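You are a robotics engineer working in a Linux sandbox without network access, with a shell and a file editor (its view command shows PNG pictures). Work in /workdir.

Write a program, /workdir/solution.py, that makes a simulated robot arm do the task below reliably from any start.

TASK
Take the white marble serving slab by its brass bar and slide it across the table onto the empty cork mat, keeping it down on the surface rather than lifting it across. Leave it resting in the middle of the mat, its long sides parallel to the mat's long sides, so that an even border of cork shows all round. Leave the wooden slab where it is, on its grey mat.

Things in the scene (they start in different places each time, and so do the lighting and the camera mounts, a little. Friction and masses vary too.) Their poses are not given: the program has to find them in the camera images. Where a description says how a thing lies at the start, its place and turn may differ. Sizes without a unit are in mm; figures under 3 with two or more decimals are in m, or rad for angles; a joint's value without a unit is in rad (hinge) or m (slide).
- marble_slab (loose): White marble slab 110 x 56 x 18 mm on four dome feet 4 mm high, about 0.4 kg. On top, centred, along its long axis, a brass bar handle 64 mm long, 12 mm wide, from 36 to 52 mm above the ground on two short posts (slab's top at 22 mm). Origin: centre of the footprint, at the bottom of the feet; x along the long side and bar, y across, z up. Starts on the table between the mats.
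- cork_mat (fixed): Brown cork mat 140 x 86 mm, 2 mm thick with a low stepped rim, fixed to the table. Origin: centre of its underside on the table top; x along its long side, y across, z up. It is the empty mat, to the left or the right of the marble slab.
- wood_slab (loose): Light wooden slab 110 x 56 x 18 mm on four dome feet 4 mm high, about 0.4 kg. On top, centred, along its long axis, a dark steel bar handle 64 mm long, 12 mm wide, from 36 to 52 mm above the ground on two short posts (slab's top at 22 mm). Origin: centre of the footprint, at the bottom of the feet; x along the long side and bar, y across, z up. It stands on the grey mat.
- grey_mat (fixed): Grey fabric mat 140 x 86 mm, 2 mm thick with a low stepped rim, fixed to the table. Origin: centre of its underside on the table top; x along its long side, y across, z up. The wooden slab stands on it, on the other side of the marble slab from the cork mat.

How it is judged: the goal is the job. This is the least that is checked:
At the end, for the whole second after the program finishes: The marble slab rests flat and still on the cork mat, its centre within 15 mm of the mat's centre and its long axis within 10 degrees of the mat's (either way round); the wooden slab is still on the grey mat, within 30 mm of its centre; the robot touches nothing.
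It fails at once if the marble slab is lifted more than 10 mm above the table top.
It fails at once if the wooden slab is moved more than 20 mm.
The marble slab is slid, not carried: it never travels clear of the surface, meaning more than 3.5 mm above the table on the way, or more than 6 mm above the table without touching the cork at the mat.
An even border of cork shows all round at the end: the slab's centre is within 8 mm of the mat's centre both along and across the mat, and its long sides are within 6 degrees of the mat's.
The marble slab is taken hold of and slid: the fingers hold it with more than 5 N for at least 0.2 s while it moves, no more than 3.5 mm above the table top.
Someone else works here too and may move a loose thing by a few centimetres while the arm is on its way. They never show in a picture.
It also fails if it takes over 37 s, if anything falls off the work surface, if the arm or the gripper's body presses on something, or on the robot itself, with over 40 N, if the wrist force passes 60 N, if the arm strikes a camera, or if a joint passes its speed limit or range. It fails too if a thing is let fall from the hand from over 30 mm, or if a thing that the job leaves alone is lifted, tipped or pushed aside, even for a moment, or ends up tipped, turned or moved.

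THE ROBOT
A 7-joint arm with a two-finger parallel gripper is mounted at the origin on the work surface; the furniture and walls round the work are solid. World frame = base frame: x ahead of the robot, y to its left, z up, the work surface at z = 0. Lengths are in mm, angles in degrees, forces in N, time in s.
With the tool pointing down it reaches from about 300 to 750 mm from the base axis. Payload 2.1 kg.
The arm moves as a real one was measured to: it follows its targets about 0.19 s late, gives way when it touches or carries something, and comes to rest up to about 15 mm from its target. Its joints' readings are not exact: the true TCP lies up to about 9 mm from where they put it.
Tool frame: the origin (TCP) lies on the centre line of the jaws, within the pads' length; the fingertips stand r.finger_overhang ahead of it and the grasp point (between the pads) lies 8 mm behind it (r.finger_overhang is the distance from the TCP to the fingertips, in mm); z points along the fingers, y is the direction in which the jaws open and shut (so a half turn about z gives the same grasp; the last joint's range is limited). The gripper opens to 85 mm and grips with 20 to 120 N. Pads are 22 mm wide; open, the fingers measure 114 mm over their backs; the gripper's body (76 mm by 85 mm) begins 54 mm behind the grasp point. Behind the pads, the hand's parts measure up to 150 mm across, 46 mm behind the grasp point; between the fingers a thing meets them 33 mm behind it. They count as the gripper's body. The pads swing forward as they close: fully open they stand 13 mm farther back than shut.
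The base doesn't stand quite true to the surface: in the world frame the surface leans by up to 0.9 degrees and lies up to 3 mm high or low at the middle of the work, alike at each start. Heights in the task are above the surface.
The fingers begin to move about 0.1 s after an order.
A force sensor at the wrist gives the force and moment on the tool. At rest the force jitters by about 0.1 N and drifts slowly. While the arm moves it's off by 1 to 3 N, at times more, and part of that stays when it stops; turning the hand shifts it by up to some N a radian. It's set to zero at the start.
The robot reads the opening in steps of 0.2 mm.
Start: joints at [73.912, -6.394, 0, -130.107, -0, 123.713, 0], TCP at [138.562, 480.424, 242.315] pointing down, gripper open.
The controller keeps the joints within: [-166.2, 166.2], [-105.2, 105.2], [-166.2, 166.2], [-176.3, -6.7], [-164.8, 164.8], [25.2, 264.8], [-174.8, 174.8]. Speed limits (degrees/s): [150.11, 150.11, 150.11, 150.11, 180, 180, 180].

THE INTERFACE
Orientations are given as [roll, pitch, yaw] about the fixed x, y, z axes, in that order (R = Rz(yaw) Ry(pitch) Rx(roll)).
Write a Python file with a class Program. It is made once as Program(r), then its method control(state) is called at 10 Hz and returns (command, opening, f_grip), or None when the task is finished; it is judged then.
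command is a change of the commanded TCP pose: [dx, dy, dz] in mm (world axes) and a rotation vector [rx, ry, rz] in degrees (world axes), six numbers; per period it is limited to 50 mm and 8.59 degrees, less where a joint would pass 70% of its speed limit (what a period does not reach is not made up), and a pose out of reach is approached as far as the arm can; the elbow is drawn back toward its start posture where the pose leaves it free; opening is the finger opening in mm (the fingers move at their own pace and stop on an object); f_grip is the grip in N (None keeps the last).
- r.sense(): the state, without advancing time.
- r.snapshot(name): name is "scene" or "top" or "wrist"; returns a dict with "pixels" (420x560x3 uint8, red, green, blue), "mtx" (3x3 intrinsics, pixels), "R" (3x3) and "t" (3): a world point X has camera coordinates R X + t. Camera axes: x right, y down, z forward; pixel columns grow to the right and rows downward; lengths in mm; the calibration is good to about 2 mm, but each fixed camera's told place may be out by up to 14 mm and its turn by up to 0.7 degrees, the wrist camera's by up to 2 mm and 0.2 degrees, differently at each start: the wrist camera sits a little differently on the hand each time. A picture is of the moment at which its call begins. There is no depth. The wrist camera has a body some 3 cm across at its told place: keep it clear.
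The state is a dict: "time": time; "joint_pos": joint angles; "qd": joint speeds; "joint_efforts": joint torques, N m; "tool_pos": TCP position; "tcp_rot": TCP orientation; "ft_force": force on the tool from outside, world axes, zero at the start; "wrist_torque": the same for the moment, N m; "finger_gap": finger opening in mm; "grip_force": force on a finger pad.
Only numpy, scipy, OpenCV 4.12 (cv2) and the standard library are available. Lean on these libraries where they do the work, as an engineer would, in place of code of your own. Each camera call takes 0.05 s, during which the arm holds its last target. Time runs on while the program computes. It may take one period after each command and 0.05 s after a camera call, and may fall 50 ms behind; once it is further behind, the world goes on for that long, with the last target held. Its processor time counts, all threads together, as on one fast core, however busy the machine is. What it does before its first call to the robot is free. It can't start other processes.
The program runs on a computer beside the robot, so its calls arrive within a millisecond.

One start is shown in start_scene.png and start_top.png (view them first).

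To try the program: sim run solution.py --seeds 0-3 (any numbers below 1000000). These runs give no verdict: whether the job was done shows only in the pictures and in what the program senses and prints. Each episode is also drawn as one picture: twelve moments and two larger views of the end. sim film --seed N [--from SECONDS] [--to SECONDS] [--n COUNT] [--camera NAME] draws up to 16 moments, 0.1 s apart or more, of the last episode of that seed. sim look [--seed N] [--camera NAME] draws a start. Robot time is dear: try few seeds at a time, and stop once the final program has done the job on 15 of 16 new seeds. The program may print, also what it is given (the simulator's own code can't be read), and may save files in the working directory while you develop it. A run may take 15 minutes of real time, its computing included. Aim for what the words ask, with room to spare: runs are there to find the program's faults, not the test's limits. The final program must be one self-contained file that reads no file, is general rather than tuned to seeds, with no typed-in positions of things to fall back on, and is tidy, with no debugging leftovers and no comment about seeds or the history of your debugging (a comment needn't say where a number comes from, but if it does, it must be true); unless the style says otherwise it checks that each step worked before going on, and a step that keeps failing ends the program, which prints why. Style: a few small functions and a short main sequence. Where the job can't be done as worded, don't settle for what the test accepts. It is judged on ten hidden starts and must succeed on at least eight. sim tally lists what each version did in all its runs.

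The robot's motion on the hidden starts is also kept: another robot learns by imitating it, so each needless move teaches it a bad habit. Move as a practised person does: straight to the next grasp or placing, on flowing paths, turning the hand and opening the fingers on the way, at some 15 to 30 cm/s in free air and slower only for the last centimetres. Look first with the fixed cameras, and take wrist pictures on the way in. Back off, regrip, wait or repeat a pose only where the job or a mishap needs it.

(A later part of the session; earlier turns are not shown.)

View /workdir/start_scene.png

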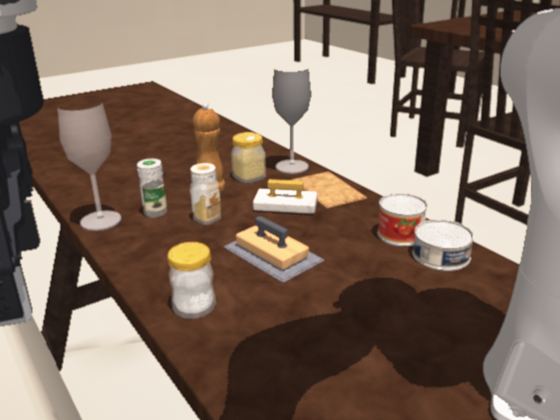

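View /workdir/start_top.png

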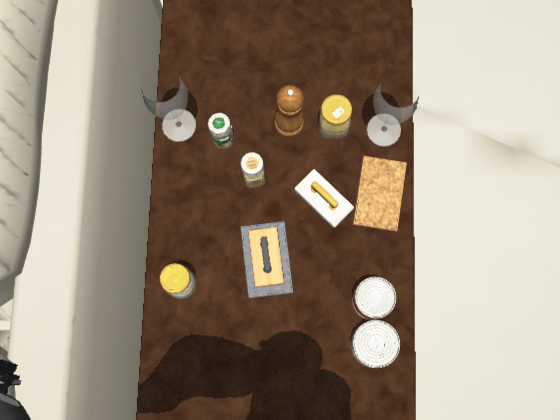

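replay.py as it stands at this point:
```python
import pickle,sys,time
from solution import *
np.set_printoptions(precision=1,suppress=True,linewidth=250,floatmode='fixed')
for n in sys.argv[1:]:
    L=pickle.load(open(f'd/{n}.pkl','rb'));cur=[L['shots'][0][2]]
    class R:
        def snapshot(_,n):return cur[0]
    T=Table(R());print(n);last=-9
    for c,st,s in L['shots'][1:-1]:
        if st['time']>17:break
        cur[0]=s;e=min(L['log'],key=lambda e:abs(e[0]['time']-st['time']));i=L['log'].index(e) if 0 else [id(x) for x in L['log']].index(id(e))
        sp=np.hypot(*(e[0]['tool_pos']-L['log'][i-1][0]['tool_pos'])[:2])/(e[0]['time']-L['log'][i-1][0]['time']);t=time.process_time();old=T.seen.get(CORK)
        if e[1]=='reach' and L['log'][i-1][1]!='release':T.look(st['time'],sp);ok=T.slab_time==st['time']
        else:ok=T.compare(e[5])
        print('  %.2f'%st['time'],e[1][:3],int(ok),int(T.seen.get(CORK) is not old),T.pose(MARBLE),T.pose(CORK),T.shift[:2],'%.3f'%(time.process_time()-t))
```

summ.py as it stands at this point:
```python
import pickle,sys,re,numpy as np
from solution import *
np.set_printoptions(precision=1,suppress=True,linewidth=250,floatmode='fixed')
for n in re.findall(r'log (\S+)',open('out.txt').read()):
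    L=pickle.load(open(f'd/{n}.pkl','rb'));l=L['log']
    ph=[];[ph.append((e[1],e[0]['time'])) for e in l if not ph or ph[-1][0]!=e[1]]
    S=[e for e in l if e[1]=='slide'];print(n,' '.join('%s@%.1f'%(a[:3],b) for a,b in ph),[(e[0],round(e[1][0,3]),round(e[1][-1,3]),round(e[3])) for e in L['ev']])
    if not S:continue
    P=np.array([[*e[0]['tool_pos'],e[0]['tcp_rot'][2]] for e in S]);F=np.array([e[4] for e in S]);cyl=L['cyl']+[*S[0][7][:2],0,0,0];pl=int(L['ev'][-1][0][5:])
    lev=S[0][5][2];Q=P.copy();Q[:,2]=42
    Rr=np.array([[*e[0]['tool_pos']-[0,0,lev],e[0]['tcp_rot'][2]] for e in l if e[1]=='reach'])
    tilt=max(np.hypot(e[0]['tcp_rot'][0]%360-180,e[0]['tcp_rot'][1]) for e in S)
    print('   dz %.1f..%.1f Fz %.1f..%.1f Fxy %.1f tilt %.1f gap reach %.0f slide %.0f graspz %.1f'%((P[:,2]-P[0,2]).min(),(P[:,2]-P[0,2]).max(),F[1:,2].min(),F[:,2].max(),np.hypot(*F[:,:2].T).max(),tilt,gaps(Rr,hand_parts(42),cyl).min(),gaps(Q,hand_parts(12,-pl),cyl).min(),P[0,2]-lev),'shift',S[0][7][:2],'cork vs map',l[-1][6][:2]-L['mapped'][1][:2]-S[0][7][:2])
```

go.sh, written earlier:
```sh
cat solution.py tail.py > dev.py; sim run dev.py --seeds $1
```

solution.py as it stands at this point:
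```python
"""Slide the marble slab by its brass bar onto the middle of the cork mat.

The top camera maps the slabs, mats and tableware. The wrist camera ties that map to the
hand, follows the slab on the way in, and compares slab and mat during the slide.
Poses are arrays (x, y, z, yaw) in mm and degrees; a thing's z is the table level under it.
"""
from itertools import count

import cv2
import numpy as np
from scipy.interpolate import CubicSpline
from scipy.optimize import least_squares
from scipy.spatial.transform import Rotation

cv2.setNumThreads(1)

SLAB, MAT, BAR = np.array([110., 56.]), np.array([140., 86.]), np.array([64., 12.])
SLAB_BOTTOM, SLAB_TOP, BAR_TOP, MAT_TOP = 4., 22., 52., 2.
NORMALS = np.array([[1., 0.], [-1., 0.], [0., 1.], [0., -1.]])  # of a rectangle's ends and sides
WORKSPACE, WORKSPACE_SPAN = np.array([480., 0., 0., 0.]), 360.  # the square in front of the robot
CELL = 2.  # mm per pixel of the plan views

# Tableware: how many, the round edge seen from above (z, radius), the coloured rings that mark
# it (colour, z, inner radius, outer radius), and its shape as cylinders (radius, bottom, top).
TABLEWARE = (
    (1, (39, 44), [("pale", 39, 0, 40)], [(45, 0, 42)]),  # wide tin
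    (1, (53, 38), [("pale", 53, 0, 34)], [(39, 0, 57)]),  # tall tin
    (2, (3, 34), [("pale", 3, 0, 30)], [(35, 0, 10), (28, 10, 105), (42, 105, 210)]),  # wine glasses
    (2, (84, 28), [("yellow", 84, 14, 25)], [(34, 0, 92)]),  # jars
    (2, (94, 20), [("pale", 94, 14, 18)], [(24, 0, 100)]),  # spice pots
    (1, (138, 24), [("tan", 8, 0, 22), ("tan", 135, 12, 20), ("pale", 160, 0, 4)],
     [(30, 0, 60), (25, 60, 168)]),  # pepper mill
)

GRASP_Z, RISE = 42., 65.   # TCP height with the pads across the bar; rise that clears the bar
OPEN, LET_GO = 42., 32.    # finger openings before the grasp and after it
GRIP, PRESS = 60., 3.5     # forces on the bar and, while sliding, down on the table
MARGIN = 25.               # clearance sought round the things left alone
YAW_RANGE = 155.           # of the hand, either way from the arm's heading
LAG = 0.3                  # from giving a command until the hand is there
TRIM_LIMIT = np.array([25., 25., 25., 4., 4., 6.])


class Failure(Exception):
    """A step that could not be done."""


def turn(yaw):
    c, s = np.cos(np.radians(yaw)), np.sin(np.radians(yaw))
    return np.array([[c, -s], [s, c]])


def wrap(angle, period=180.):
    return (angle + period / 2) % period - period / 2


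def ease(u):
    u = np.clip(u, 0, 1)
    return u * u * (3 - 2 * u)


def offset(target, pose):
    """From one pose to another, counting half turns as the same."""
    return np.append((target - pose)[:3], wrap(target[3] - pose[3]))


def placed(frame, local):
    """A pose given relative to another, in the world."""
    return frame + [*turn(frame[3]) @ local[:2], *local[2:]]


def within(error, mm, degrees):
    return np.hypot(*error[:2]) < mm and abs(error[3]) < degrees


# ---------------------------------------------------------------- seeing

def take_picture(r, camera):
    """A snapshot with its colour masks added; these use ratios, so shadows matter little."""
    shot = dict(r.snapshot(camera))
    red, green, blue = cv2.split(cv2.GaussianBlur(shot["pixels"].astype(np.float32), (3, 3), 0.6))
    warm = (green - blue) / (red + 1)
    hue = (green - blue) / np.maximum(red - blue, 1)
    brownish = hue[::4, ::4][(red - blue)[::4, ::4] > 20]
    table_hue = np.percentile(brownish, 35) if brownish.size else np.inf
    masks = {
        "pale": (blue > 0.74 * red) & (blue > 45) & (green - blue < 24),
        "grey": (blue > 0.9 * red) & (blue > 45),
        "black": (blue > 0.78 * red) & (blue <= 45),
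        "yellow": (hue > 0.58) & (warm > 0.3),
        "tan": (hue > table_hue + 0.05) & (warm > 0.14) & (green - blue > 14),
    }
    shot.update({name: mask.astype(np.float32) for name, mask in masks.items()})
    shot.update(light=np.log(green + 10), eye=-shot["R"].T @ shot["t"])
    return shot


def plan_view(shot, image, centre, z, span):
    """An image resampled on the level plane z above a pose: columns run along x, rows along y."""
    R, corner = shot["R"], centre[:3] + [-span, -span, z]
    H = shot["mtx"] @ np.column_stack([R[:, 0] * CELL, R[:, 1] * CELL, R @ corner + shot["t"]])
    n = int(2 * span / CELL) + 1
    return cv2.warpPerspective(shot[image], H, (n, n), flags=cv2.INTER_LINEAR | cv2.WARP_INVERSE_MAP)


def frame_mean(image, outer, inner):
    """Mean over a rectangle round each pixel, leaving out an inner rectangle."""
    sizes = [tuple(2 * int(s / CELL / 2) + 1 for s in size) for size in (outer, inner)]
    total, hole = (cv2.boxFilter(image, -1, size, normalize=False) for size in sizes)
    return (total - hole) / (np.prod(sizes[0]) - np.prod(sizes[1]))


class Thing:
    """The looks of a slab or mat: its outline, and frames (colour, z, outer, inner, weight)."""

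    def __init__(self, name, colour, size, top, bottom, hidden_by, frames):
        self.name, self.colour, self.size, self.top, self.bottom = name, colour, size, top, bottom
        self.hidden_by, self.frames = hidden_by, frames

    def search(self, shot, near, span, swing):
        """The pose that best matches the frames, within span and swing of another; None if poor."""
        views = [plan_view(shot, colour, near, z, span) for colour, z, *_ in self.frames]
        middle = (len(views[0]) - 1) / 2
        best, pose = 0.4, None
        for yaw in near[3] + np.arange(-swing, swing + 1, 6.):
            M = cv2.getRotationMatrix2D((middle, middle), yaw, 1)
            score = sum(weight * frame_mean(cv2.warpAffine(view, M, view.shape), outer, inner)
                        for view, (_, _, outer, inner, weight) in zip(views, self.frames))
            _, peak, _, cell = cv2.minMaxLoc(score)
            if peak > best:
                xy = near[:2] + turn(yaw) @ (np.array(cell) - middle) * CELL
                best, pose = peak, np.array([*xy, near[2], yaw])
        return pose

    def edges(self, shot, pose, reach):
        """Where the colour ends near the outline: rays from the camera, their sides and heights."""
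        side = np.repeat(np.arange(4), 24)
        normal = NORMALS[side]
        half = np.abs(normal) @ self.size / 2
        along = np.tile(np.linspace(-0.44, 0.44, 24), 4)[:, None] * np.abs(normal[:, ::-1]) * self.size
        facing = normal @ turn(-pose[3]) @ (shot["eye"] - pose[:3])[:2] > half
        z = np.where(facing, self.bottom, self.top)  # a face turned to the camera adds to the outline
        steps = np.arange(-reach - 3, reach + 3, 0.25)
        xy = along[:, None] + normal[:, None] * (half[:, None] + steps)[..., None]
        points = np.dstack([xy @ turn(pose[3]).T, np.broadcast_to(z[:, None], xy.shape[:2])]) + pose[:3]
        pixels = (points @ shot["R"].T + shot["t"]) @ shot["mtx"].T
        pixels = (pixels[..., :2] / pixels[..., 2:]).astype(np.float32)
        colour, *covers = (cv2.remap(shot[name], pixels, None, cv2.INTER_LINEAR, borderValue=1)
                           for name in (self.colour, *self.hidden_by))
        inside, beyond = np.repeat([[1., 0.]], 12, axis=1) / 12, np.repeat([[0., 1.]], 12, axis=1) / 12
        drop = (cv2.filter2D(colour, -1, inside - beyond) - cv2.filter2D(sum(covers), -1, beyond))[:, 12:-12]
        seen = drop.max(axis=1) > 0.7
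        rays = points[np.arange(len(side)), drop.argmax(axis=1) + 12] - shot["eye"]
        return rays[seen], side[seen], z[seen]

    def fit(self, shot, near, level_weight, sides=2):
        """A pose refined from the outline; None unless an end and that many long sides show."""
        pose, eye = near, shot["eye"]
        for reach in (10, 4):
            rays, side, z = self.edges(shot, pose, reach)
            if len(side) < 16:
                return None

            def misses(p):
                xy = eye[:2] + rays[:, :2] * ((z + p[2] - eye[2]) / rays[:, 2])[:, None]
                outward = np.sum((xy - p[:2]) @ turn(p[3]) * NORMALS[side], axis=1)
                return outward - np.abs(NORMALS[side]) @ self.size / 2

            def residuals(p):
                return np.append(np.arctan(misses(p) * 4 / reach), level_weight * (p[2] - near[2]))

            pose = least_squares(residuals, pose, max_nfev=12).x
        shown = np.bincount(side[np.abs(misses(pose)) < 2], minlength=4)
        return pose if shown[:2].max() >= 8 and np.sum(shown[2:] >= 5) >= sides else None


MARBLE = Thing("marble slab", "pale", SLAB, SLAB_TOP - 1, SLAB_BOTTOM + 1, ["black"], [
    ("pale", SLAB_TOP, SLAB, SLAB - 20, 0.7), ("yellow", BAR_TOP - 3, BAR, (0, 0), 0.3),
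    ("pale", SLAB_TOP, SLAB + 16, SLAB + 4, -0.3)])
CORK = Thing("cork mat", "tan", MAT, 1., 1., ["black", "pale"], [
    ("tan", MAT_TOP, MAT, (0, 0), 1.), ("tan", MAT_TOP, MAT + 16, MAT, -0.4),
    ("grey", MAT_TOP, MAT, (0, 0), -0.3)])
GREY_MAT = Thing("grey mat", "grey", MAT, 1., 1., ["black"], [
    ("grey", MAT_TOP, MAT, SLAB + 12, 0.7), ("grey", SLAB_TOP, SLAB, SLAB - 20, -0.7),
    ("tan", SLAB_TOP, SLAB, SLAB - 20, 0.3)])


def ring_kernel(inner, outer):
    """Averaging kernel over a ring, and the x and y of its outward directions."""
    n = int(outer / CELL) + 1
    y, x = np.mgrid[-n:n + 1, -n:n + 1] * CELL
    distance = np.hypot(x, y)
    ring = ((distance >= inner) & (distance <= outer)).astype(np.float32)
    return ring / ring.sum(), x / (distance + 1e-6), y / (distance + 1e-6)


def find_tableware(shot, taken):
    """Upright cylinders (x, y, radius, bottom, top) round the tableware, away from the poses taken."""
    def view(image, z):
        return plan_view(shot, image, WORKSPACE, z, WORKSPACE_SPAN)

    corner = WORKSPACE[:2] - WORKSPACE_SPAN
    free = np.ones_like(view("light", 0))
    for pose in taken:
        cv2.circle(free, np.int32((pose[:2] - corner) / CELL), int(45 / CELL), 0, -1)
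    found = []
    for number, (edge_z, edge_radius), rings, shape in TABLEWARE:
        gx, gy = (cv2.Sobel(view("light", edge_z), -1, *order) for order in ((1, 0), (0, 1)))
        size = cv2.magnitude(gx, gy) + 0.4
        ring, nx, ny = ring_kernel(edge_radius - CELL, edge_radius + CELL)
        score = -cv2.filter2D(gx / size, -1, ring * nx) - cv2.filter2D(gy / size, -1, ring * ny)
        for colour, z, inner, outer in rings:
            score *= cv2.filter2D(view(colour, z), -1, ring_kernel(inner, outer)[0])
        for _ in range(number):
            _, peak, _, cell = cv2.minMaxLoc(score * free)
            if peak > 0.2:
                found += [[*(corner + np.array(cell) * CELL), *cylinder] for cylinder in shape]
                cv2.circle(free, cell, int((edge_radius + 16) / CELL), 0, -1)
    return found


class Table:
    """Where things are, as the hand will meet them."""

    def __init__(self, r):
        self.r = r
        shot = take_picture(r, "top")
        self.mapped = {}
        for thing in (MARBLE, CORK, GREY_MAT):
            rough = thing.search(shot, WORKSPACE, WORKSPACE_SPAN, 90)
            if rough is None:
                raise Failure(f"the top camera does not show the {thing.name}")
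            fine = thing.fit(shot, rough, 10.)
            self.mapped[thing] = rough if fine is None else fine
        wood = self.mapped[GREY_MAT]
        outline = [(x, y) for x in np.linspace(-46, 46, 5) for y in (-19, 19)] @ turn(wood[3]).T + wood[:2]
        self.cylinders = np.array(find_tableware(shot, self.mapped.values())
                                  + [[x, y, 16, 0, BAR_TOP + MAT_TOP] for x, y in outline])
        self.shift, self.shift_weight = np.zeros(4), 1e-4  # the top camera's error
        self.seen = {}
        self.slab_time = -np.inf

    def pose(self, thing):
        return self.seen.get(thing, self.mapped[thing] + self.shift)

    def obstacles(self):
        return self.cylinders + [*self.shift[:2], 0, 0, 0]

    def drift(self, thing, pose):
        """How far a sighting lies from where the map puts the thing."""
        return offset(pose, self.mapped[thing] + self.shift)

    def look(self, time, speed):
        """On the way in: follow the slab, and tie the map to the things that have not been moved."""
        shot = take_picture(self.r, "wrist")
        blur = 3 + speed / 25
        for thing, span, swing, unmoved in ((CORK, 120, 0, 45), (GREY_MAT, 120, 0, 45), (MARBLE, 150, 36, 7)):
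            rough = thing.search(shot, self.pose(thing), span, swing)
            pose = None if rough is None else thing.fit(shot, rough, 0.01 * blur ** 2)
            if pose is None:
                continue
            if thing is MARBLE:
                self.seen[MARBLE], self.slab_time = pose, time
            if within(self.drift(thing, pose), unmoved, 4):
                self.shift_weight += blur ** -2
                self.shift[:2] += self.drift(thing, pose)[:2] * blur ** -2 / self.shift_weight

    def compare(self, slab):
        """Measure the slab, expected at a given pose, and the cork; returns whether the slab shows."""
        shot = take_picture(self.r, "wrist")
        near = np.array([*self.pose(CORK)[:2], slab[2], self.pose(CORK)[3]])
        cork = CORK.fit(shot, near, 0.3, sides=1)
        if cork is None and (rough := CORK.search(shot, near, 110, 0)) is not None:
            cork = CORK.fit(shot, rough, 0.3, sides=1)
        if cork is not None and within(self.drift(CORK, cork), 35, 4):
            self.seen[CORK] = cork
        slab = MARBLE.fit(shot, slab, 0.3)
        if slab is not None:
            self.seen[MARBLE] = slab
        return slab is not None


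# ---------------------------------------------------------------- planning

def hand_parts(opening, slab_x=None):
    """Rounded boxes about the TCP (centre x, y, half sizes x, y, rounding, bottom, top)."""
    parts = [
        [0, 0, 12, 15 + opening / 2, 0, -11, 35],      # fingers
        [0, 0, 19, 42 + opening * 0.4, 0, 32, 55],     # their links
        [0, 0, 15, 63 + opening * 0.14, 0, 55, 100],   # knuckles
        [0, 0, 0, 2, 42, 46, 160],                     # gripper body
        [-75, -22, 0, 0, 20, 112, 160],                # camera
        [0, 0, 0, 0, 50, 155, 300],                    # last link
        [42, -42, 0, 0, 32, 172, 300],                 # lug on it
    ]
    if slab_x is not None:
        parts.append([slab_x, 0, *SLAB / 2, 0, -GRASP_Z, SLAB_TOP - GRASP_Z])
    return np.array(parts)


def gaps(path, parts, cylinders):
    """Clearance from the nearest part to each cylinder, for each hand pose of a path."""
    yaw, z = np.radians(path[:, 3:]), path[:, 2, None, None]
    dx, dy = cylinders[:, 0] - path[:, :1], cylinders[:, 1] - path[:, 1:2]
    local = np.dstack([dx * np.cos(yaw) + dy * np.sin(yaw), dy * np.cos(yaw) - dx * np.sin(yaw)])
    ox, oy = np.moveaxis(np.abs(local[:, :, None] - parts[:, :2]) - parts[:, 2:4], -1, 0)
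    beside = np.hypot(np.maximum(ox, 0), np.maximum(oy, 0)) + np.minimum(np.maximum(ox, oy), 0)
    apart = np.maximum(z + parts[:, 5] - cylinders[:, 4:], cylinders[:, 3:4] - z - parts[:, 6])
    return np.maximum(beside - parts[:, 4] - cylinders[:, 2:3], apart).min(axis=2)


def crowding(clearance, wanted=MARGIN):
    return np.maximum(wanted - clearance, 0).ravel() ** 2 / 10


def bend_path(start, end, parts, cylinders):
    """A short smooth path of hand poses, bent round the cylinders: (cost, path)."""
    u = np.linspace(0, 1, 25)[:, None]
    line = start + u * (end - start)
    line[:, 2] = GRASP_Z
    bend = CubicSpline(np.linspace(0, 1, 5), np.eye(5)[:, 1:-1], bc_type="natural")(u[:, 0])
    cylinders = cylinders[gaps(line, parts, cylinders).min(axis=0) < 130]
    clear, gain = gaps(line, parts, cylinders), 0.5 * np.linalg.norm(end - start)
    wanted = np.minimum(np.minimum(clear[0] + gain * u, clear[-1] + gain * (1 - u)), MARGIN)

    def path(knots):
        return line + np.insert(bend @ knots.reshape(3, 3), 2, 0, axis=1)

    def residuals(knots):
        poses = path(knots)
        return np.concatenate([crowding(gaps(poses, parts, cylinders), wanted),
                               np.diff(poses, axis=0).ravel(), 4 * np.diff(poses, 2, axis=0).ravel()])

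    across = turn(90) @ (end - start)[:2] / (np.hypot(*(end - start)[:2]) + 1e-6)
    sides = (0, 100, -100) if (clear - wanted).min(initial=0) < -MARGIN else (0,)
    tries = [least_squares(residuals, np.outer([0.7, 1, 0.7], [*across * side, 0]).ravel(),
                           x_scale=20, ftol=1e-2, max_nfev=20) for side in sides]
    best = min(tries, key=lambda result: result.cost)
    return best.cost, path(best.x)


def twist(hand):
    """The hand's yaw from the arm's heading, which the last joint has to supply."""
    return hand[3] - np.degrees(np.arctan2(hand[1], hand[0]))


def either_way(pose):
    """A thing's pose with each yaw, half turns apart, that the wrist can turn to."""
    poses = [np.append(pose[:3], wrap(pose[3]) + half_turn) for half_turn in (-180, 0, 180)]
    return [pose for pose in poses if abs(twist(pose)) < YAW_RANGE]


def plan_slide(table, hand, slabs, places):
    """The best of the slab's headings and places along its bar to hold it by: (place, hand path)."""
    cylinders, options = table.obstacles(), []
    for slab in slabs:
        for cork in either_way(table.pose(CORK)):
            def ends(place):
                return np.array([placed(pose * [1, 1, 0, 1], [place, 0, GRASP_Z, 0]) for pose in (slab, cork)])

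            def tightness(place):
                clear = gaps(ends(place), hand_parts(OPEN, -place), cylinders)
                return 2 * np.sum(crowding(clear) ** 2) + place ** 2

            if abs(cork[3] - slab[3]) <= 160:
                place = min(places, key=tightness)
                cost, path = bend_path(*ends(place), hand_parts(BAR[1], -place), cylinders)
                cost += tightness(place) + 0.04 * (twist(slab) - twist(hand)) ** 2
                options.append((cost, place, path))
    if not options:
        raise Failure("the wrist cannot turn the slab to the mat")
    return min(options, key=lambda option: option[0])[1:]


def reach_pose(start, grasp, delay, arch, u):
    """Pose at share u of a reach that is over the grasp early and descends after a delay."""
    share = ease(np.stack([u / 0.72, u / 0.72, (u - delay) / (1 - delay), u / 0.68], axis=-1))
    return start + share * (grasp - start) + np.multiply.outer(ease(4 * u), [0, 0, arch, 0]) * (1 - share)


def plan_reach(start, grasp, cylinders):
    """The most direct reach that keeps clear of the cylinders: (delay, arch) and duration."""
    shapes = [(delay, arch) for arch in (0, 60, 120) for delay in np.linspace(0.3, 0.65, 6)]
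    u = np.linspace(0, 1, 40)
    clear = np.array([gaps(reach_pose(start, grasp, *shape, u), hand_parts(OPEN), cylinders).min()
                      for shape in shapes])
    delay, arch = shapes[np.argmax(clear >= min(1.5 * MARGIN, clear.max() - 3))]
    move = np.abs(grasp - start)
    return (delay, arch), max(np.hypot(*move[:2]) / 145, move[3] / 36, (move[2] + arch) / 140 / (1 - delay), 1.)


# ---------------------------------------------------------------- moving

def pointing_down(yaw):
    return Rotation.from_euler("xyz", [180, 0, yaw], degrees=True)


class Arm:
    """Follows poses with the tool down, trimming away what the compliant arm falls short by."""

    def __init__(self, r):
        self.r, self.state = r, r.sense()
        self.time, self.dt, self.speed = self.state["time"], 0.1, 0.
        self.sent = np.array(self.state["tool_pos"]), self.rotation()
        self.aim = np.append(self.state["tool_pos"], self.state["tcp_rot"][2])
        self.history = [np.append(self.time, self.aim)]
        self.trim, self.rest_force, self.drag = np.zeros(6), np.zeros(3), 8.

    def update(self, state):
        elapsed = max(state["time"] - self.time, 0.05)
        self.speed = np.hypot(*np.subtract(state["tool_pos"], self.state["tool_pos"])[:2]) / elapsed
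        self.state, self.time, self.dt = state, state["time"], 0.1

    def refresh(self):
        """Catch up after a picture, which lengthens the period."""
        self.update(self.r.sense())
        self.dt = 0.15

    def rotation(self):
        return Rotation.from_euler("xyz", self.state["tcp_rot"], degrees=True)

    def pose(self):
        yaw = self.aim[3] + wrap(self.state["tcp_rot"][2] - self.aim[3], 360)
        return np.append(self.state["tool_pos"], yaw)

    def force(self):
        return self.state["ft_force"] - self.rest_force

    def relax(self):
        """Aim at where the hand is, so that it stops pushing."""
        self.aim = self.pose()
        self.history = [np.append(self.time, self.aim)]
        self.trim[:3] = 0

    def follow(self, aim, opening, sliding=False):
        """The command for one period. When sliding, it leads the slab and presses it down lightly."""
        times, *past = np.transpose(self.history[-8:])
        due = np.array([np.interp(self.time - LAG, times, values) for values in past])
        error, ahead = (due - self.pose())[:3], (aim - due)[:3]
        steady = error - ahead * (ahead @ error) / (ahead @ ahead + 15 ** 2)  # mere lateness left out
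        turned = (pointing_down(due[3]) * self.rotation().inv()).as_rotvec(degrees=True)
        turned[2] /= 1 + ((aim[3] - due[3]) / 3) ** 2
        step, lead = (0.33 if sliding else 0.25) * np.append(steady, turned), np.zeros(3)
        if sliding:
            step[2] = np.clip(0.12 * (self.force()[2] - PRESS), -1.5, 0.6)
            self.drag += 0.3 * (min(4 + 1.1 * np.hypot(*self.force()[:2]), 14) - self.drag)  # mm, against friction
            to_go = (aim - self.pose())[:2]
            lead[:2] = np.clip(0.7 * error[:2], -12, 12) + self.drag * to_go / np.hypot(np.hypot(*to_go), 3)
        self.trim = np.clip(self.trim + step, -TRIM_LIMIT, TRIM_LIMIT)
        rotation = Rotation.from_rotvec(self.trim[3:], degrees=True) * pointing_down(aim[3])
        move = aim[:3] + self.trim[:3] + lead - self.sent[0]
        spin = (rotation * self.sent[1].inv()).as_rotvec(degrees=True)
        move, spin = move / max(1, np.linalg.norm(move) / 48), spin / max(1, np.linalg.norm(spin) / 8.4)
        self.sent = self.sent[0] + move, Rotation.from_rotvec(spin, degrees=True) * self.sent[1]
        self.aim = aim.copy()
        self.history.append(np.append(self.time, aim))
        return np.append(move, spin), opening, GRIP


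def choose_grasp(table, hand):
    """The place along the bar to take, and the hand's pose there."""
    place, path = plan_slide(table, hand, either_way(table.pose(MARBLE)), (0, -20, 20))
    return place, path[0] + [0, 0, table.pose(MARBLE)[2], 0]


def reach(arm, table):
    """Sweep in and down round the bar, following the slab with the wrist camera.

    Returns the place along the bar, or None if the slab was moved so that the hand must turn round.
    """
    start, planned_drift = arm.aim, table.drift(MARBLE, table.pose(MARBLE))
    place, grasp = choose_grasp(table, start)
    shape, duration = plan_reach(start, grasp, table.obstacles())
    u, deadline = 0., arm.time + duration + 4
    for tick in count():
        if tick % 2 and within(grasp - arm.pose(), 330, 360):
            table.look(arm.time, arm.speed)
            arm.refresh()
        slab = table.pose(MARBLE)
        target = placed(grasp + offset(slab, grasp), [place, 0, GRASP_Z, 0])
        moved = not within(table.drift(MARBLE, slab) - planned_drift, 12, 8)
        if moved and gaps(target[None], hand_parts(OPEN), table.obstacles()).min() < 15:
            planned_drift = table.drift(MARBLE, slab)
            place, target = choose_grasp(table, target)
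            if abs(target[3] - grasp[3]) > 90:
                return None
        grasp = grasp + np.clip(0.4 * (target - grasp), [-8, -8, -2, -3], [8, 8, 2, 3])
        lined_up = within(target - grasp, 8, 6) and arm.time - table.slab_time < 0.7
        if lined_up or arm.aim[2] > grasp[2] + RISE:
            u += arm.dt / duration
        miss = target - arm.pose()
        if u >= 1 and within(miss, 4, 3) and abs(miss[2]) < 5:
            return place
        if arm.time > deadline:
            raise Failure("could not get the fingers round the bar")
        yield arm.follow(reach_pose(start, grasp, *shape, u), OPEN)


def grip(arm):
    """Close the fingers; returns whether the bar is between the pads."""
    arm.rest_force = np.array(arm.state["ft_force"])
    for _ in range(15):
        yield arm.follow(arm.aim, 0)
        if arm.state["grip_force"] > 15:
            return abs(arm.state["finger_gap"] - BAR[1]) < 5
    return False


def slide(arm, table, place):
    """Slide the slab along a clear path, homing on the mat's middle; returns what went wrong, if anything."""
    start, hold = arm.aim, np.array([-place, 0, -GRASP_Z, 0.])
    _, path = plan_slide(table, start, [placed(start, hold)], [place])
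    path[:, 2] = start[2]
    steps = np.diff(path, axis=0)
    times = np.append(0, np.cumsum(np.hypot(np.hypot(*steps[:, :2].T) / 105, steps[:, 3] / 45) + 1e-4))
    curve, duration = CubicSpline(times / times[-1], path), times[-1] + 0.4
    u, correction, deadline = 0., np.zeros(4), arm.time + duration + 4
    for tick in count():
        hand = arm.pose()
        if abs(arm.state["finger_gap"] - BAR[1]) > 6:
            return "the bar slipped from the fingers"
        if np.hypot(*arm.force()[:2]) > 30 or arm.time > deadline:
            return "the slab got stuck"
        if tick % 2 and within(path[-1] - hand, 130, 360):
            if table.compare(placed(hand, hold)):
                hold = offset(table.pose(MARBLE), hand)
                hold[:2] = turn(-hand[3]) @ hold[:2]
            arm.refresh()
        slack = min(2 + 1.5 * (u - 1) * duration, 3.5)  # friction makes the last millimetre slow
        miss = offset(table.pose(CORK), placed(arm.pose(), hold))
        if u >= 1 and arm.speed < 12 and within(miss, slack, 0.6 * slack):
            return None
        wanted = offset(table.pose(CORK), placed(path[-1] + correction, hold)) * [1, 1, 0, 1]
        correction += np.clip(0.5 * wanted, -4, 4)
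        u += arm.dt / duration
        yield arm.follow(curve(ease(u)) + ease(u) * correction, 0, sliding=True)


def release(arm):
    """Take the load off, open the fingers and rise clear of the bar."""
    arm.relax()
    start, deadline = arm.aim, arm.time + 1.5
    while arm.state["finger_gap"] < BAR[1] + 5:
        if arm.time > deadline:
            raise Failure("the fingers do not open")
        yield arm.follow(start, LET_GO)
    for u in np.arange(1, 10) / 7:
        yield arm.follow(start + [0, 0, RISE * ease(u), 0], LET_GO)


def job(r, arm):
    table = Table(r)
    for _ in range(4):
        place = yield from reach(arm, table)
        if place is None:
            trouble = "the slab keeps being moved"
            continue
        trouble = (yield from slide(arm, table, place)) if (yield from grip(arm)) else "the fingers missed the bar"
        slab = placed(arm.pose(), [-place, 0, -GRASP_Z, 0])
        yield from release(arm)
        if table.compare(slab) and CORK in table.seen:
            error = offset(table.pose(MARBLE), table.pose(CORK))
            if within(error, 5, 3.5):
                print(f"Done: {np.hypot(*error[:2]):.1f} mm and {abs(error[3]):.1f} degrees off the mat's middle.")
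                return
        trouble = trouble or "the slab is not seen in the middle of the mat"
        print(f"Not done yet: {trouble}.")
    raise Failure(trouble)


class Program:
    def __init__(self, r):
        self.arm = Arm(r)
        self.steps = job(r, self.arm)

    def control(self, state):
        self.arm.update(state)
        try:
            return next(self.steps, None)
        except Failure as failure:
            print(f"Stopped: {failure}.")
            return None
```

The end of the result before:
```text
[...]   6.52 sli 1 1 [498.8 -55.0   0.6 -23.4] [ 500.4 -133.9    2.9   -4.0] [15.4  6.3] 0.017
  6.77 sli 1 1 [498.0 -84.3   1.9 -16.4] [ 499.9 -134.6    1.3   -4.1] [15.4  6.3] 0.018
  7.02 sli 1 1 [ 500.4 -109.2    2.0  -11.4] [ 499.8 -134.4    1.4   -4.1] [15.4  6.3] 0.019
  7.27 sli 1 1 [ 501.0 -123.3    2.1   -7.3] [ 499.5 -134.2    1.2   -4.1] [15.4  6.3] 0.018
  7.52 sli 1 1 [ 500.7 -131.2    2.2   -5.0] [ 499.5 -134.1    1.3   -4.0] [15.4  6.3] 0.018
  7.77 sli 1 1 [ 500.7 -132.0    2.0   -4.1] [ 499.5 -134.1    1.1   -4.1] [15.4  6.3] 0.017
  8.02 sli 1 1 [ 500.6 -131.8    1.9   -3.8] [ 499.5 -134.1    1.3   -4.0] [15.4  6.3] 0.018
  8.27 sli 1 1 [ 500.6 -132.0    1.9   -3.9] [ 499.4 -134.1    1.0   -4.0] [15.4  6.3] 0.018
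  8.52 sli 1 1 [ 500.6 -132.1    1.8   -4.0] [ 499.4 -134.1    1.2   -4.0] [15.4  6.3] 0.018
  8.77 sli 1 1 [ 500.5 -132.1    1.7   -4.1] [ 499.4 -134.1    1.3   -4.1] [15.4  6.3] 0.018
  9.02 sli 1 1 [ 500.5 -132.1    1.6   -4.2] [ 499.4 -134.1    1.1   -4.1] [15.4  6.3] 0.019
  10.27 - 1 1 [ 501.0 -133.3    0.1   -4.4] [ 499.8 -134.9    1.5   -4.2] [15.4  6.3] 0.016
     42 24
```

```bash
cd /workdir; cat > dbg.py <<'E'
import pickle
from solution import *
np.set_printoptions(precision=1,suppress=True,linewidth=250)
out=[]
for n,t,th,near in(('521_167',0,CORK,None),('477_62',0,CORK,None),('477_62',2.47,MARBLE,[496,70,1,-53.]),('477_62',2.87,MARBLE,[496,70,1,-53.]),('477_62',3.37,MARBLE,[510,62,1,-53.]),('477_62',3.62,MARBLE,[510,62,1,-53.])):
    L=pickle.load(open(f'd/{n}.pkl','rb'));s=min(L['shots'],key=lambda x:abs(x[1]['time']-t))[2]
    class R:
        def snapshot(_,n):return s
    c=take_picture(R(),0);p=th.search(c,WORKSPACE,360,90) if near is None else th.search(c,np.array(near),150,36)
    print(p,th.fit(c,p,10 if near is None else .3),th.fit(c,p,.01))
    rays,side,z=th.edges(c,p,10);P=rays+c['eye'];print(np.bincount(side),np.sum((P[:,:2]-p[:2])@turn(p[3])*NORMALS[side],1)-abs(NORMALS[side])@th.size/2)
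    q=(np.r_[p[:2],10]@c['R'].T+c['t'])@c['mtx'].T;q=q[:2]/q[2];k=5 if near is None else 2.2
    M=np.array([[k,0,250-k*q[0]],[0,k,250-k*q[1]]]);f=c['pixels'].astype(np.float32);
    out.append(np.hstack([cv2.warpAffine(x,M,(500,500)) for x in(c['pixels'][...,::-1],np.uint8(np.dstack([c['pale']*120+c['grey']*135,c['tan']*200,c['black']*150])))]))
cv2.imwrite('m.png',np.hstack([np.vstack(out[:3]),np.vstack(out[3:])]))
E
python3 dbg.py
```

View /workdir/m.png

```text
[412.5 259.6   0.   12. ] [412.2 259.1   0.    6.9] [406.5 252.6  42.7   9.4]
[24 24 24 24] [ 0.8  1.3  0.   0.8  1.5  0.   0.7  1.5  2.   1.3  1.5  2.2  2.8  1.5  2.3  3.   3.5  2.2  3.   3.8  4.2  3.   3.8  4.3  3.5  4.5  4.   3.5  2.8  3.5  3.3  2.5  2.   2.3  2.5  1.8  1.   2.3  1.8  1.   1.   1.5  0.8  2.   1.5  0.8 -0.   1.2  3.5
  4.5  3.5  4.   3.8  2.8  1.8  2.8  2.   1.2  2.   2.2  2.2  1.3  1.8  0.3  0.5 -0.5 -0.5 -0.5 -1.2 -1.  -1.2 -2.   0.5 -0.5  0.5  1.5  0.7  1.8  0.7  1.8  0.8  1.8  2.7  1.7  2.7  3.8  2.7  3.8  2.8  3.8  4.7  3.8  4.7  4.   4.7  5.8]
[ 489.7 -137.8    0.    -6. ] None [ 481.5 -133.2   35.9   -4.2]
[22 23 24 24] [ 2.2  2.   1.5  1.3  3.   2.8  2.2  2.   1.7  1.2  1.   0.7  0.3  0.  -0.2  1.   0.5  0.5  0.3 -0.3 -0.5 -0.7  2.   2.2  2.5  1.   1.3  1.5  2.   2.2  2.5  3.   1.5  2.   2.2  2.5  3.   3.3  3.5  2.   2.2  2.5  4.8  3.3  3.5 -1.8 -1.5 -1.  -0.5
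 -0.   0.2  0.7  1.2 -0.5  0.   0.5  1.   1.3  1.7  2.2  2.7  1.   1.7  2.   2.2  2.8  1.2  1.8  2.   4.8  4.2  4.   5.5  3.2  2.8  2.5  3.8  3.8  3.2  3.   2.5  2.2  1.7  1.5  1.   2.8  0.2  2.   1.5  1.2  2.8  0.5  0.2]
[488.  74.   1. -53.] None None
[10 23  0 23] [ 7.3  9.8  9.7  9.8  9.7  9.8  9.5  9.8  9.8  9.7 -8.3 -7.5 -8.2 -8.5 -7.8 -7.  -8.  -7.2 -7.5 -4.7 -4.2 -4.  -3.2 -4.5 -5.3 -3.5 -3.  -3.  -4.7 -4.2 -4.5 -5.2 -5.2 -2.8 -2.2 -2.5 -2.8 -2.2 -1.8 -1.5 -1.7 -1.2 -2.2 -1.8 -1.5 -1.  -2.  -1.3 -1.5
 -2.5 -1.8 -2.  -1.7 -2.2 -1.8 -2.5]
[489.2  72.4   1.  -53. ] None None
[ 0 16  0 23] [-6.8 -7.2 -6.8 -6.5 -6.  -7.  -6.5 -7.  -7.  -6.8 -6.7 -6.5 -6.7 -6.2 -5.5 -4.7 -1.8 -1.2 -0.7 -1.7 -1.2 -1.5 -0.7 -1.  -0.5 -1.2 -0.2 -1.  -0.5 -0.8 -1.  -1.3 -0.7 -1.  -0.5 -1.5 -1.8 -1.2  0.2]
[509.2  66.4   1.  -53. ] [507.2  65.6  10.7 -53.3] [506.3  66.   13.  -53.4]
[ 7 24 24 20] [ 6.5  7.   6.5  7.   6.3  6.8  7.  -1.8 -2.5 -2.  -1.2 -0.7 -2.  -1.2 -1.5 -2.  -2.5 -1.7 -1.5 -1.  -3.  -1.5 -1.5 -1.  -1.7 -2.7 -3.  -2.8 -2.2 -3.2 -5.2 -1.   0.8  0.5  0.7  0.8  0.7  0.3  0.8  0.7  0.8  0.2  0.7  1.   0.5  0.8  0.5  1.   0.3
  0.7  0.3  0.5  0.7  0.3  0.5  0.5  0.2  0.8  0.5  2.3  0.8  1.5  1.3  1.   0.8  1.8  1.3  1.   0.8  0.5  0.3  0.   1.   0.   1.5]
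[510.  62.   1. -53.] [507.1  63.6  10.5 -53.1] [506.9  63.7  11.1 -53. ]
[19 23 24 24] [2.5 2.  2.2 2.5 2.2 2.  2.8 2.2 2.  2.5 2.5 2.3 2.  2.5 2.3 2.  2.5 2.5 2.2 0.5 1.5 2.  2.3 1.  1.  2.  1.8 1.3 1.5 2.3 3.  1.5 2.  2.  1.7 1.7 1.3 1.5 1.8 2.  0.7 1.5 1.  1.  1.  1.  1.  0.8 0.8 0.7 0.8 0.7 0.5 0.5 0.5 0.3 0.5 1.  1.  0.7 0.8 0.5
 0.5 0.3 0.5 1.  0.7 0.2 1.  1.8 1.  0.8 1.5 1.  1.5 1.  1.8 0.5 0.7 1.  1.5 0.  1.3 0.7 1.  0.5 0.7 1.3 0.7 1. ]
```

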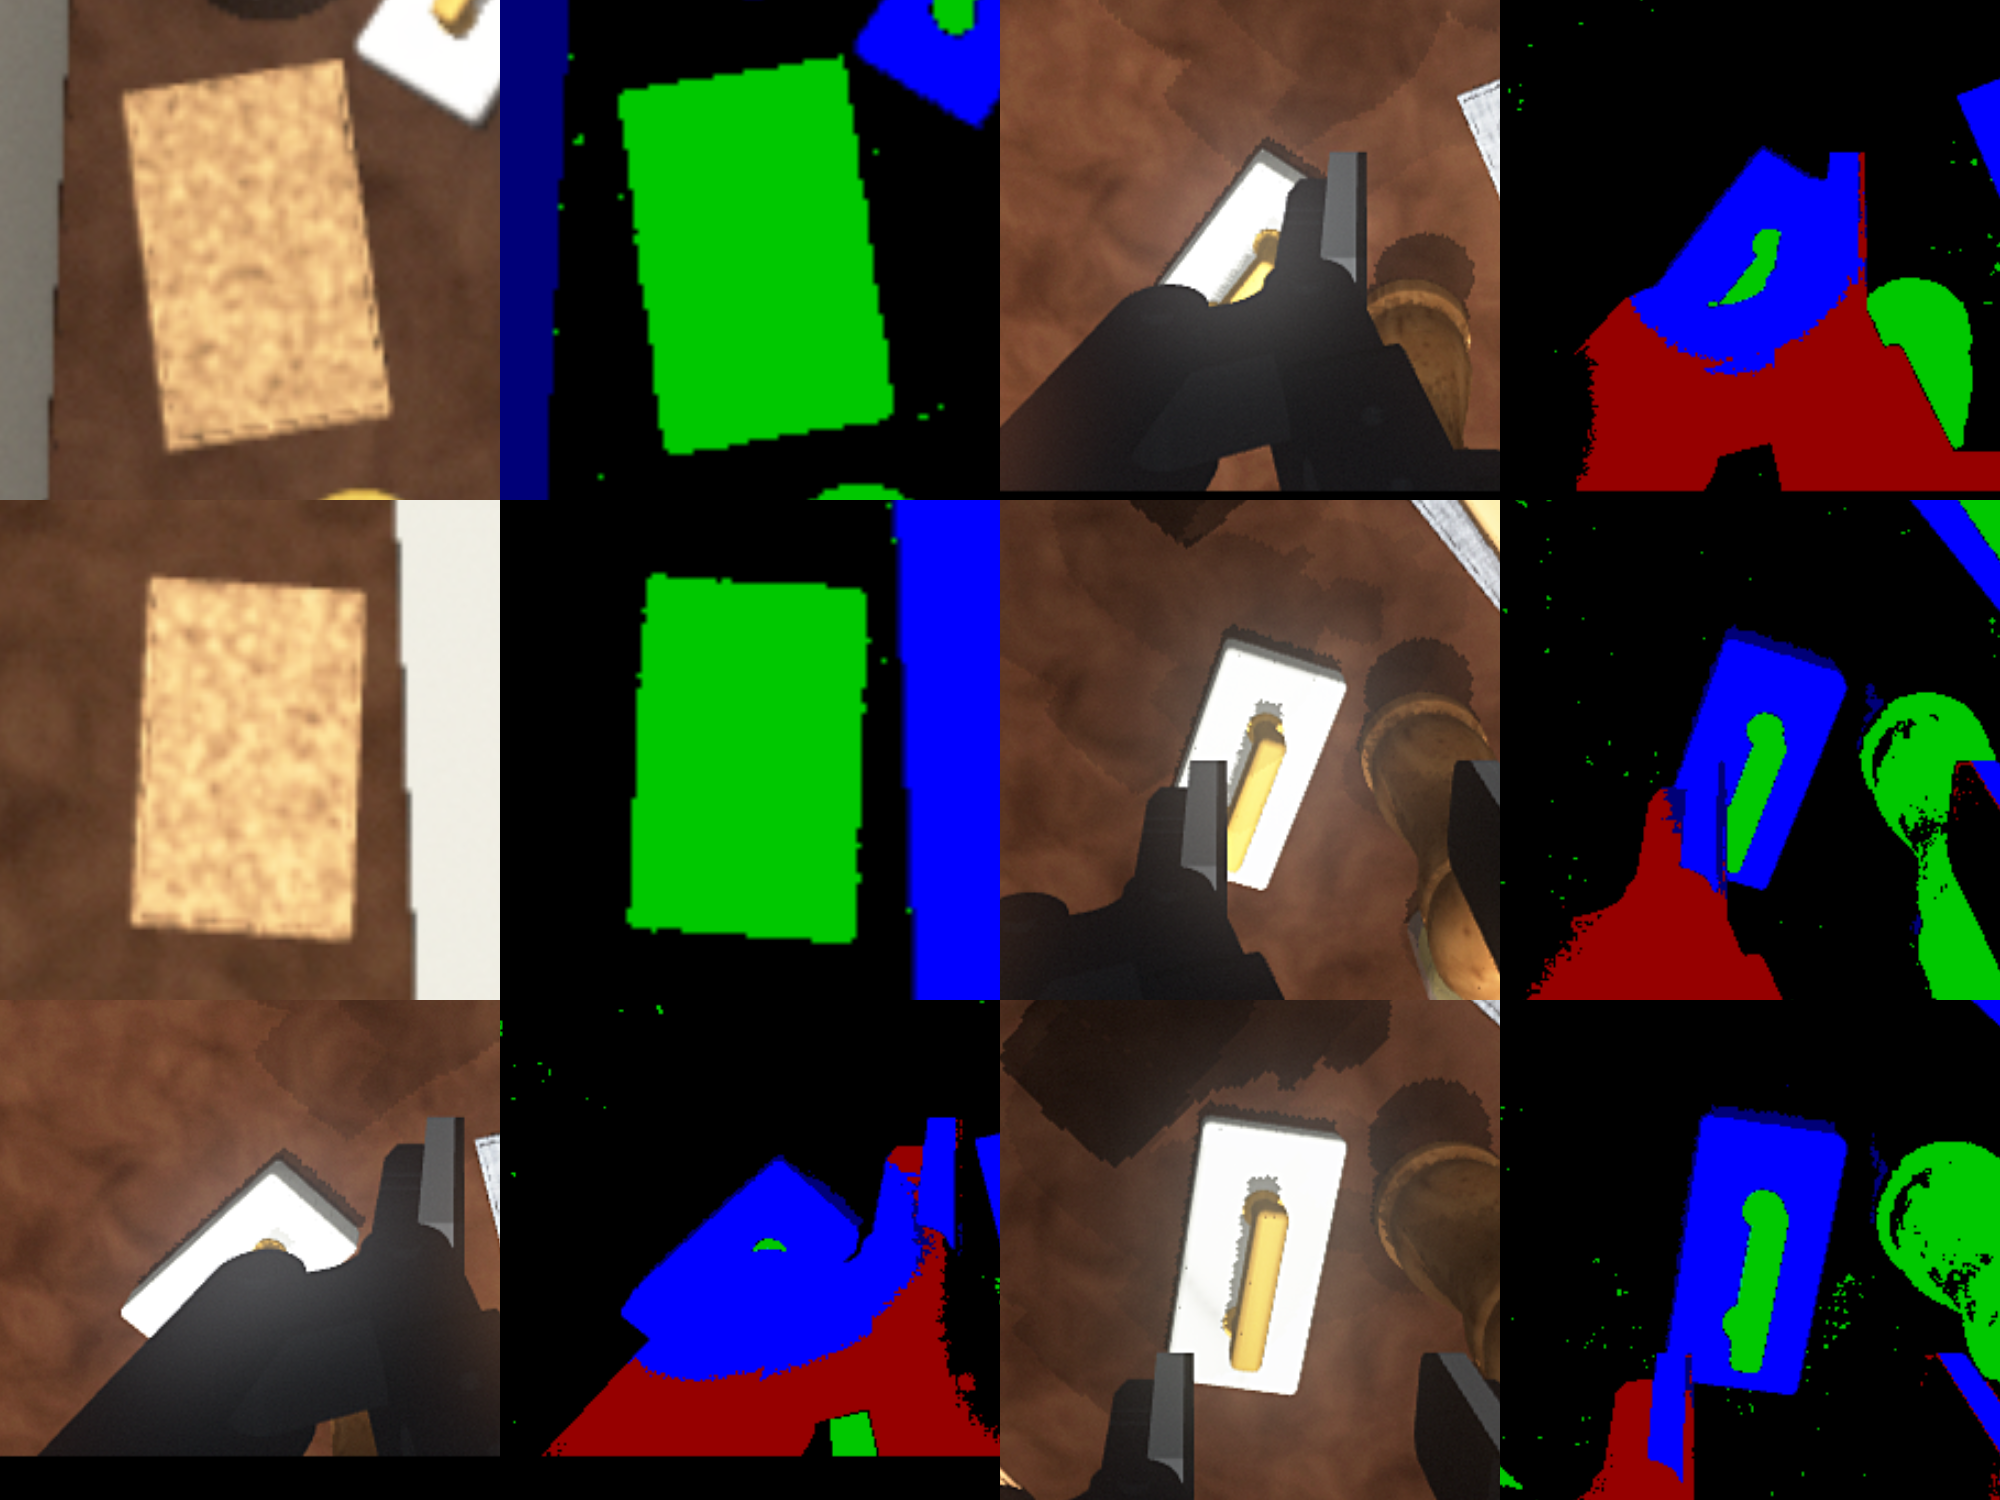

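```bash
cd /workdir; python3 - <<'E'
s=open('solution.py').read()
def rep(a,b):
    global s
    assert s.count(a)==1,a;s=s.replace(a,b)
rep('(blue > 0.74 * red)','(blue > 0.82 * red)')
rep('''                return None

            def misses''','''                return None
            pixel = np.linalg.norm(rays, axis=1) / shot["mtx"][0, 0]
            half = np.abs(NORMALS[side]) @ self.size / 2 + 0.6 * pixel  # the masks spill over a little

            def misses''')
rep('return outward - np.abs(NORMALS[side]) @ self.size / 2','return (outward - half) / (0.6 + 0.6 * pixel)')
rep('within(self.drift(CORK, cork), 35, 4)','within(self.drift(CORK, cork), 35, 8)')
rep('within(self.drift(thing, pose), unmoved, 4)','within(self.drift(thing, pose), unmoved, 6)')
open('solution.py','w').write(s)
E
python3 replay.py 477_62 493_113| cut -c1-100; python3 dbg.py | grep -A0 '^\[[0-9 ]*\.[0-9].*\] '; python3 t3.py 0 | awk '{print $2}' | sort | uniq -c; sh go.sh 41,32,6,23 | tee out.txt; python3 summ.py
```

```text
477_62
  2.07 rea 1 0 [498.8  69.4  -0.4 -53.3] [ 488.8 -138.4    0.0   -4.1] [0.0 0.0] 0.022
  2.22 rea 1 0 [498.3  69.0  -0.6 -53.4] [ 488.8 -138.4    0.0   -4.1] [0.0 0.0] 0.029
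  2.47 rea 0 0 [498.3  69.0  -0.6 -53.4] [ 508.7 -131.7    0.0   -4.1] [20.0  6.6] 0.035
  2.62 rea 0 0 [498.3  69.0  -0.6 -53.4] [ 508.4 -131.9    0.0   -4.1] [19.6  6.4] 0.035
  2.87 rea 0 0 [498.3  69.0  -0.6 -53.4] [ 508.0 -132.2    0.0   -4.1] [19.2  6.2] 0.038
  3.12 rea 1 0 [516.3  61.8  -1.1 -52.8] [ 507.9 -132.6    0.0   -4.1] [19.1  5.7] 0.039
  3.37 rea 1 0 [514.2  60.6  -1.4 -53.2] [ 507.8 -132.8    0.0   -4.1] [19.0  5.6] 0.035
  3.62 rea 1 0 [512.2  60.0  -1.5 -53.0] [ 507.5 -133.0    0.0   -4.1] [18.8  5.4] 0.034
  3.87 rea 1 0 [510.7  59.9  -1.7 -53.0] [ 507.5 -133.0    0.0   -4.1] [18.8  5.4] 0.028
  4.12 rea 1 0 [509.4  60.5  -0.6 -53.0] [ 506.2 -133.3    0.0   -4.1] [17.5  5.1] 0.032
  4.37 rea 1 0 [508.8  61.0  -0.1 -52.9] [ 506.2 -133.3    0.0   -4.1] [17.5  5.1] 0.022
  6.02 sli 1 1 [505.8   4.5  -0.9 -38.1] [ 501.3 -133.9    3.0   -4.1] [17.5  5.1] 0.014
  6.27 sli 1 1 [503.2 -21.3  -1.1 -31.0] [ 501.0 -134.0    2.6   -4.1] [17.5  5.1] 0.014
  6.52 sli 1 1 [499.3 -54.9  -0.9 -23.4] [ 500.6 -134.4    1.7   -4.0] [17.5  5.1] 0.015
  6.77 sli 1 1 [498.4 -84.1   0.3 -16.4] [ 500.3 -134.0    1.8   -4.0] [17.5  5.1] 0.017
  7.02 sli 1 1 [ 500.8 -109.0    0.6  -11.3] [ 499.9 -134.4    0.5   -4.1] [17.5  5.1] 0.016
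  7.27 sli 1 1 [ 501.5 -123.0   -0.0   -7.3] [ 499.8 -134.2    0.2   -4.1] [17.5  5.1] 0.015
  7.52 sli 1 1 [ 501.2 -130.9    0.1   -5.0] [ 499.7 -134.0   -0.0   -4.0] [17.5  5.1] 0.015
  7.77 sli 1 1 [ 501.2 -131.6   -0.4   -4.1] [ 499.7 -133.9    0.0   -4.1] [17.5  5.1] 0.013
  8.02 sli 1 1 [ 501.1 -131.4   -0.5   -3.8] [ 499.7 -134.0    0.1   -4.0] [17.5  5.1] 0.016
  8.27 sli 1 1 [ 501.0 -131.5   -0.5   -3.9] [ 499.6 -133.9   -0.0   -4.0] [17.5  5.1] 0.015
  8.52 sli 1 1 [ 501.0 -131.6   -0.6   -4.1] [ 499.6 -134.0    0.0   -4.1] [17.5  5.1] 0.018
  8.77 sli 1 1 [ 500.9 -131.7   -0.6   -4.2] [ 499.6 -134.0    0.1   -4.0] [17.5  5.1] 0.015
  9.02 sli 1 1 [ 500.9 -131.9   -0.4   -4.2] [ 499.5 -134.0   -0.0   -4.0] [17.5  5.1] 0.015
  10.27 - 1 1 [ 501.5 -133.0   -2.6   -4.4] [ 500.1 -134.8   -0.1   -4.2] [17.5  5.1] 0.016
493_113
  1.88 rea 0 0 [508.2 125.3  -0.0 -92.0] [ 480.6 -138.8   -0.0    0.5] [14.0 10.9] 0.032
  2.12 rea 1 0 [506.6 124.1  -0.5 -92.5] [ 479.5 -139.4   -0.0    0.5] [13.0 10.2] 0.035
  2.38 rea 1 0 [483.7 139.0  -0.7 -92.2] [ 479.2 -139.6   -0.0    0.5] [12.6 10.1] 0.034
  2.62 rea 1 0 [481.8 138.2  -0.8 -92.2] [ 478.4 -140.0   -0.0    0.5] [11.9  9.7] 0.034
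  2.88 rea 1 0 [480.8 137.8  -1.0 -92.3] [ 477.3 -140.6   -0.0    0.5] [10.8  9.0] 0.038
  3.12 rea 1 0 [480.0 138.0  -1.1 -92.3] [ 470.4 -142.6   -0.0    0.5] [3.9 7.1] 0.037
  3.38 rea 1 0 [479.5 138.0  -0.8 -92.3] [ 470.4 -142.6   -0.0    0.5] [3.9 7.1] 0.026
  3.62 rea 1 0 [479.2 138.5  -0.3 -92.1] [ 470.4 -142.6   -0.0    0.5] [3.9 7.1] 0.025
  3.88 rea 1 0 [478.7 138.9  -0.8 -92.0] [ 470.4 -142.6   -0.0    0.5] [3.9 7.1] 0.026
  4.12 gri 1 0 [478.8 138.9  -0.0 -92.3] [ 470.4 -142.6   -0.0    0.5] [3.9 7.1] 0.014
  4.58 sli 1 0 [478.7 139.1   0.0  87.9] [ 470.4 -142.6   -0.0    0.5] [3.9 7.1] 0.013
  4.83 sli 1 0 [478.7 139.1  -0.1  87.9] [ 470.4 -142.6   -0.0    0.5] [3.9 7.1] 0.013
  5.08 sli 1 0 [479.2 139.0  -0.1  87.3] [ 470.4 -142.6   -0.0    0.5] [3.9 7.1] 0.016
  5.33 sli 1 0 [482.2 133.4  -0.0  84.0] [ 470.4 -142.6   -0.0    0.5] [3.9 7.1] 0.013
  5.58 sli 1 0 [487.1 116.2   0.6  78.9] [ 470.4 -142.6   -0.0    0.5] [3.9 7.1] 0.015
  5.83 sli 1 0 [490.6  95.5   0.4  72.4] [ 470.4 -142.6   -0.0    0.5] [3.9 7.1] 0.015
  6.08 sli 1 0 [491.5  67.1  -0.0  64.8] [ 470.4 -142.6   -0.0    0.5] [3.9 7.1] 0.015
  6.33 sli 1 1 [490.7  36.5  -0.4  56.2] [ 472.1 -138.6    1.0   -0.1] [3.9 7.1] 0.022
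  6.58 sli 1 1 [489.3   6.7  -0.5  47.2] [ 472.3 -139.7    1.0    0.7] [3.9 7.1] 0.020
  6.83 sli 1 1 [487.9 -22.3  -0.5  38.0] [ 471.2 -140.1    2.1    1.0] [3.9 7.1] 0.021
  7.08 sli 1 1 [485.0 -51.6  -0.5  29.2] [ 471.0 -140.5    1.6    1.1] [3.9 7.1] 0.020
  7.33 sli 1 1 [483.5 -71.3   1.2  21.1] [ 470.6 -140.9    1.2    1.0] [3.9 7.1] 0.020
  7.58 sli 1 1 [479.4 -97.1   1.4  13.7] [ 470.5 -141.0    0.8    1.0] [3.9 7.1] 0.018
  7.83 sli 1 1 [ 473.8 -121.7    1.2    7.3] [ 470.3 -140.9    1.0    1.2] [3.9 7.1] 0.018
  8.07 sli 1 1 [ 470.3 -134.6    1.2    3.0] [ 470.0 -141.0    0.8    1.1] [3.9 7.1] 0.017
  8.32 sli 1 1 [ 468.7 -140.7    1.2    0.5] [ 470.1 -141.1   -0.3    1.0] [3.9 7.1] 0.021
  8.57 rel 1 1 [ 469.1 -141.0    0.5    0.0] [ 470.0 -141.0    0.3    1.1] [3.9 7.1] 0.019
  9.82 - 1 1 [ 469.7 -141.4   -1.7   -0.1] [ 470.2 -142.0   -0.5    0.8] [3.9 7.1] 0.017
[412.5 259.6   0.   12. ] [412.6 259.1   0.    9.4] [410.1 256.5  17.7   9.5]
--
[ 489.7 -137.8    0.    -6. ] [ 488.8 -138.4    0.    -4.1] [ 486.6 -136.8   10.8   -4.1]
--
[490.8  73.6   1.  -53. ] None None
--
[490.8  73.6   1.  -53. ] None None
--
[511.6  63.2   1.  -53. ] [514.4  60.5  -2.  -53.2] [514.5  60.5  -2.4 -53.2]
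     42 24
seed 41: ran (12.06 s, 0.76 s of it while the program computed)
  peaks (forces smoothed over 0.04 s; joint_speed as a share of its limit): {'wrist_N': 19.77, 'joint_speed': 0.47}; upsets: ['marble_slab was moved 15 mm at 2.5 s']
  printed:
    Done: 1.4 mm and 0.7 degrees off the mat's middle.
    log 522_168
seed 32: ran (9.19 s, 0.59 s of it while the program computed)
  peaks (forces smoothed over 0.04 s; joint_speed as a share of its limit): {'wrist_N': 9.0, 'joint_speed': 0.24}
  printed:
    Done: 2.0 mm and 1.0 degrees off the mat's middle.
    log 573_100
seed 6: ran (9.37 s, 0.52 s of it while the program computed)
  peaks (forces smoothed over 0.04 s; joint_speed as a share of its limit): {'wrist_N': 8.45, 'joint_speed': 0.23}
  printed:
    Done: 1.7 mm and 0.3 degrees off the mat's middle.
    log 527_82
seed 23: ran (11.91 s, 0.81 s of it while the program computed)
  peaks (forces smoothed over 0.04 s; joint_speed as a share of its limit): {'wrist_N': 8.45, 'joint_speed': 0.3}; upsets: ['marble_slab was moved 27 mm at 3.1 s']
  printed:
    Done: 0.6 mm and 0.1 degrees off the mat's middle.
    log 543_-40
seed 6 drawn, picture: /workdir/pics/film_12_6.png
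seed 23 drawn, picture: /workdir/pics/film_12_23.png
seed 32 drawn, picture: /workdir/pics/film_12_32.png
seed 41 drawn, picture: /workdir/pics/film_12_41.png
4 run
522_168 rea@0.0 gri@4.4 sli@4.8 rel@9.5 -@10.7 [('plan -20', 149, 9, 2), ('plan -20', 149, 9, 4), ('plan -20', 149, 9, 4)]
   dz -0.0..4.2 Fz -0.8..13.2 Fxy 16.5 tilt 1.3 gap reach 2 slide 4 graspz 41.3 shift [ 17.0 -14.3] cork vs map [-0.1  4.2]
573_100 rea@0.0 gri@4.5 sli@4.9 rel@6.7 -@7.8 [('plan 0', -10, -5, 4), ('plan 0', -9, -5, 4)]
   dz -0.2..1.5 Fz 1.0..7.7 Fxy 7.8 tilt 0.8 gap reach 39 slide 4 graspz 41.4 shift [  3.1 -32.2] cork vs map [-1.0 -0.5]
527_82 rea@0.0 gri@4.2 sli@4.6 rel@6.8 -@8.0 [('plan -20', -35, -3, 12), ('plan -20', -35, -3, 12)]
   dz -0.1..3.4 Fz 2.3..4.9 Fxy 7.3 tilt 0.8 gap reach 2 slide 11 graspz 41.0 shift [ 6.9 -3.7] cork vs map [0.2 4.0]
543_-40 rea@0.0 gri@5.2 sli@5.6 rel@9.4 -@10.5 [('plan 0', 65, 168, 20), ('plan 0', 66, 168, 20)]
   dz -0.0..4.2 Fz 2.8..4.8 Fxy 7.4 tilt 1.1 gap reach 30 slide 20 graspz 41.4 shift [1.4 4.9] cork vs map [-0.8 -0.6]
```

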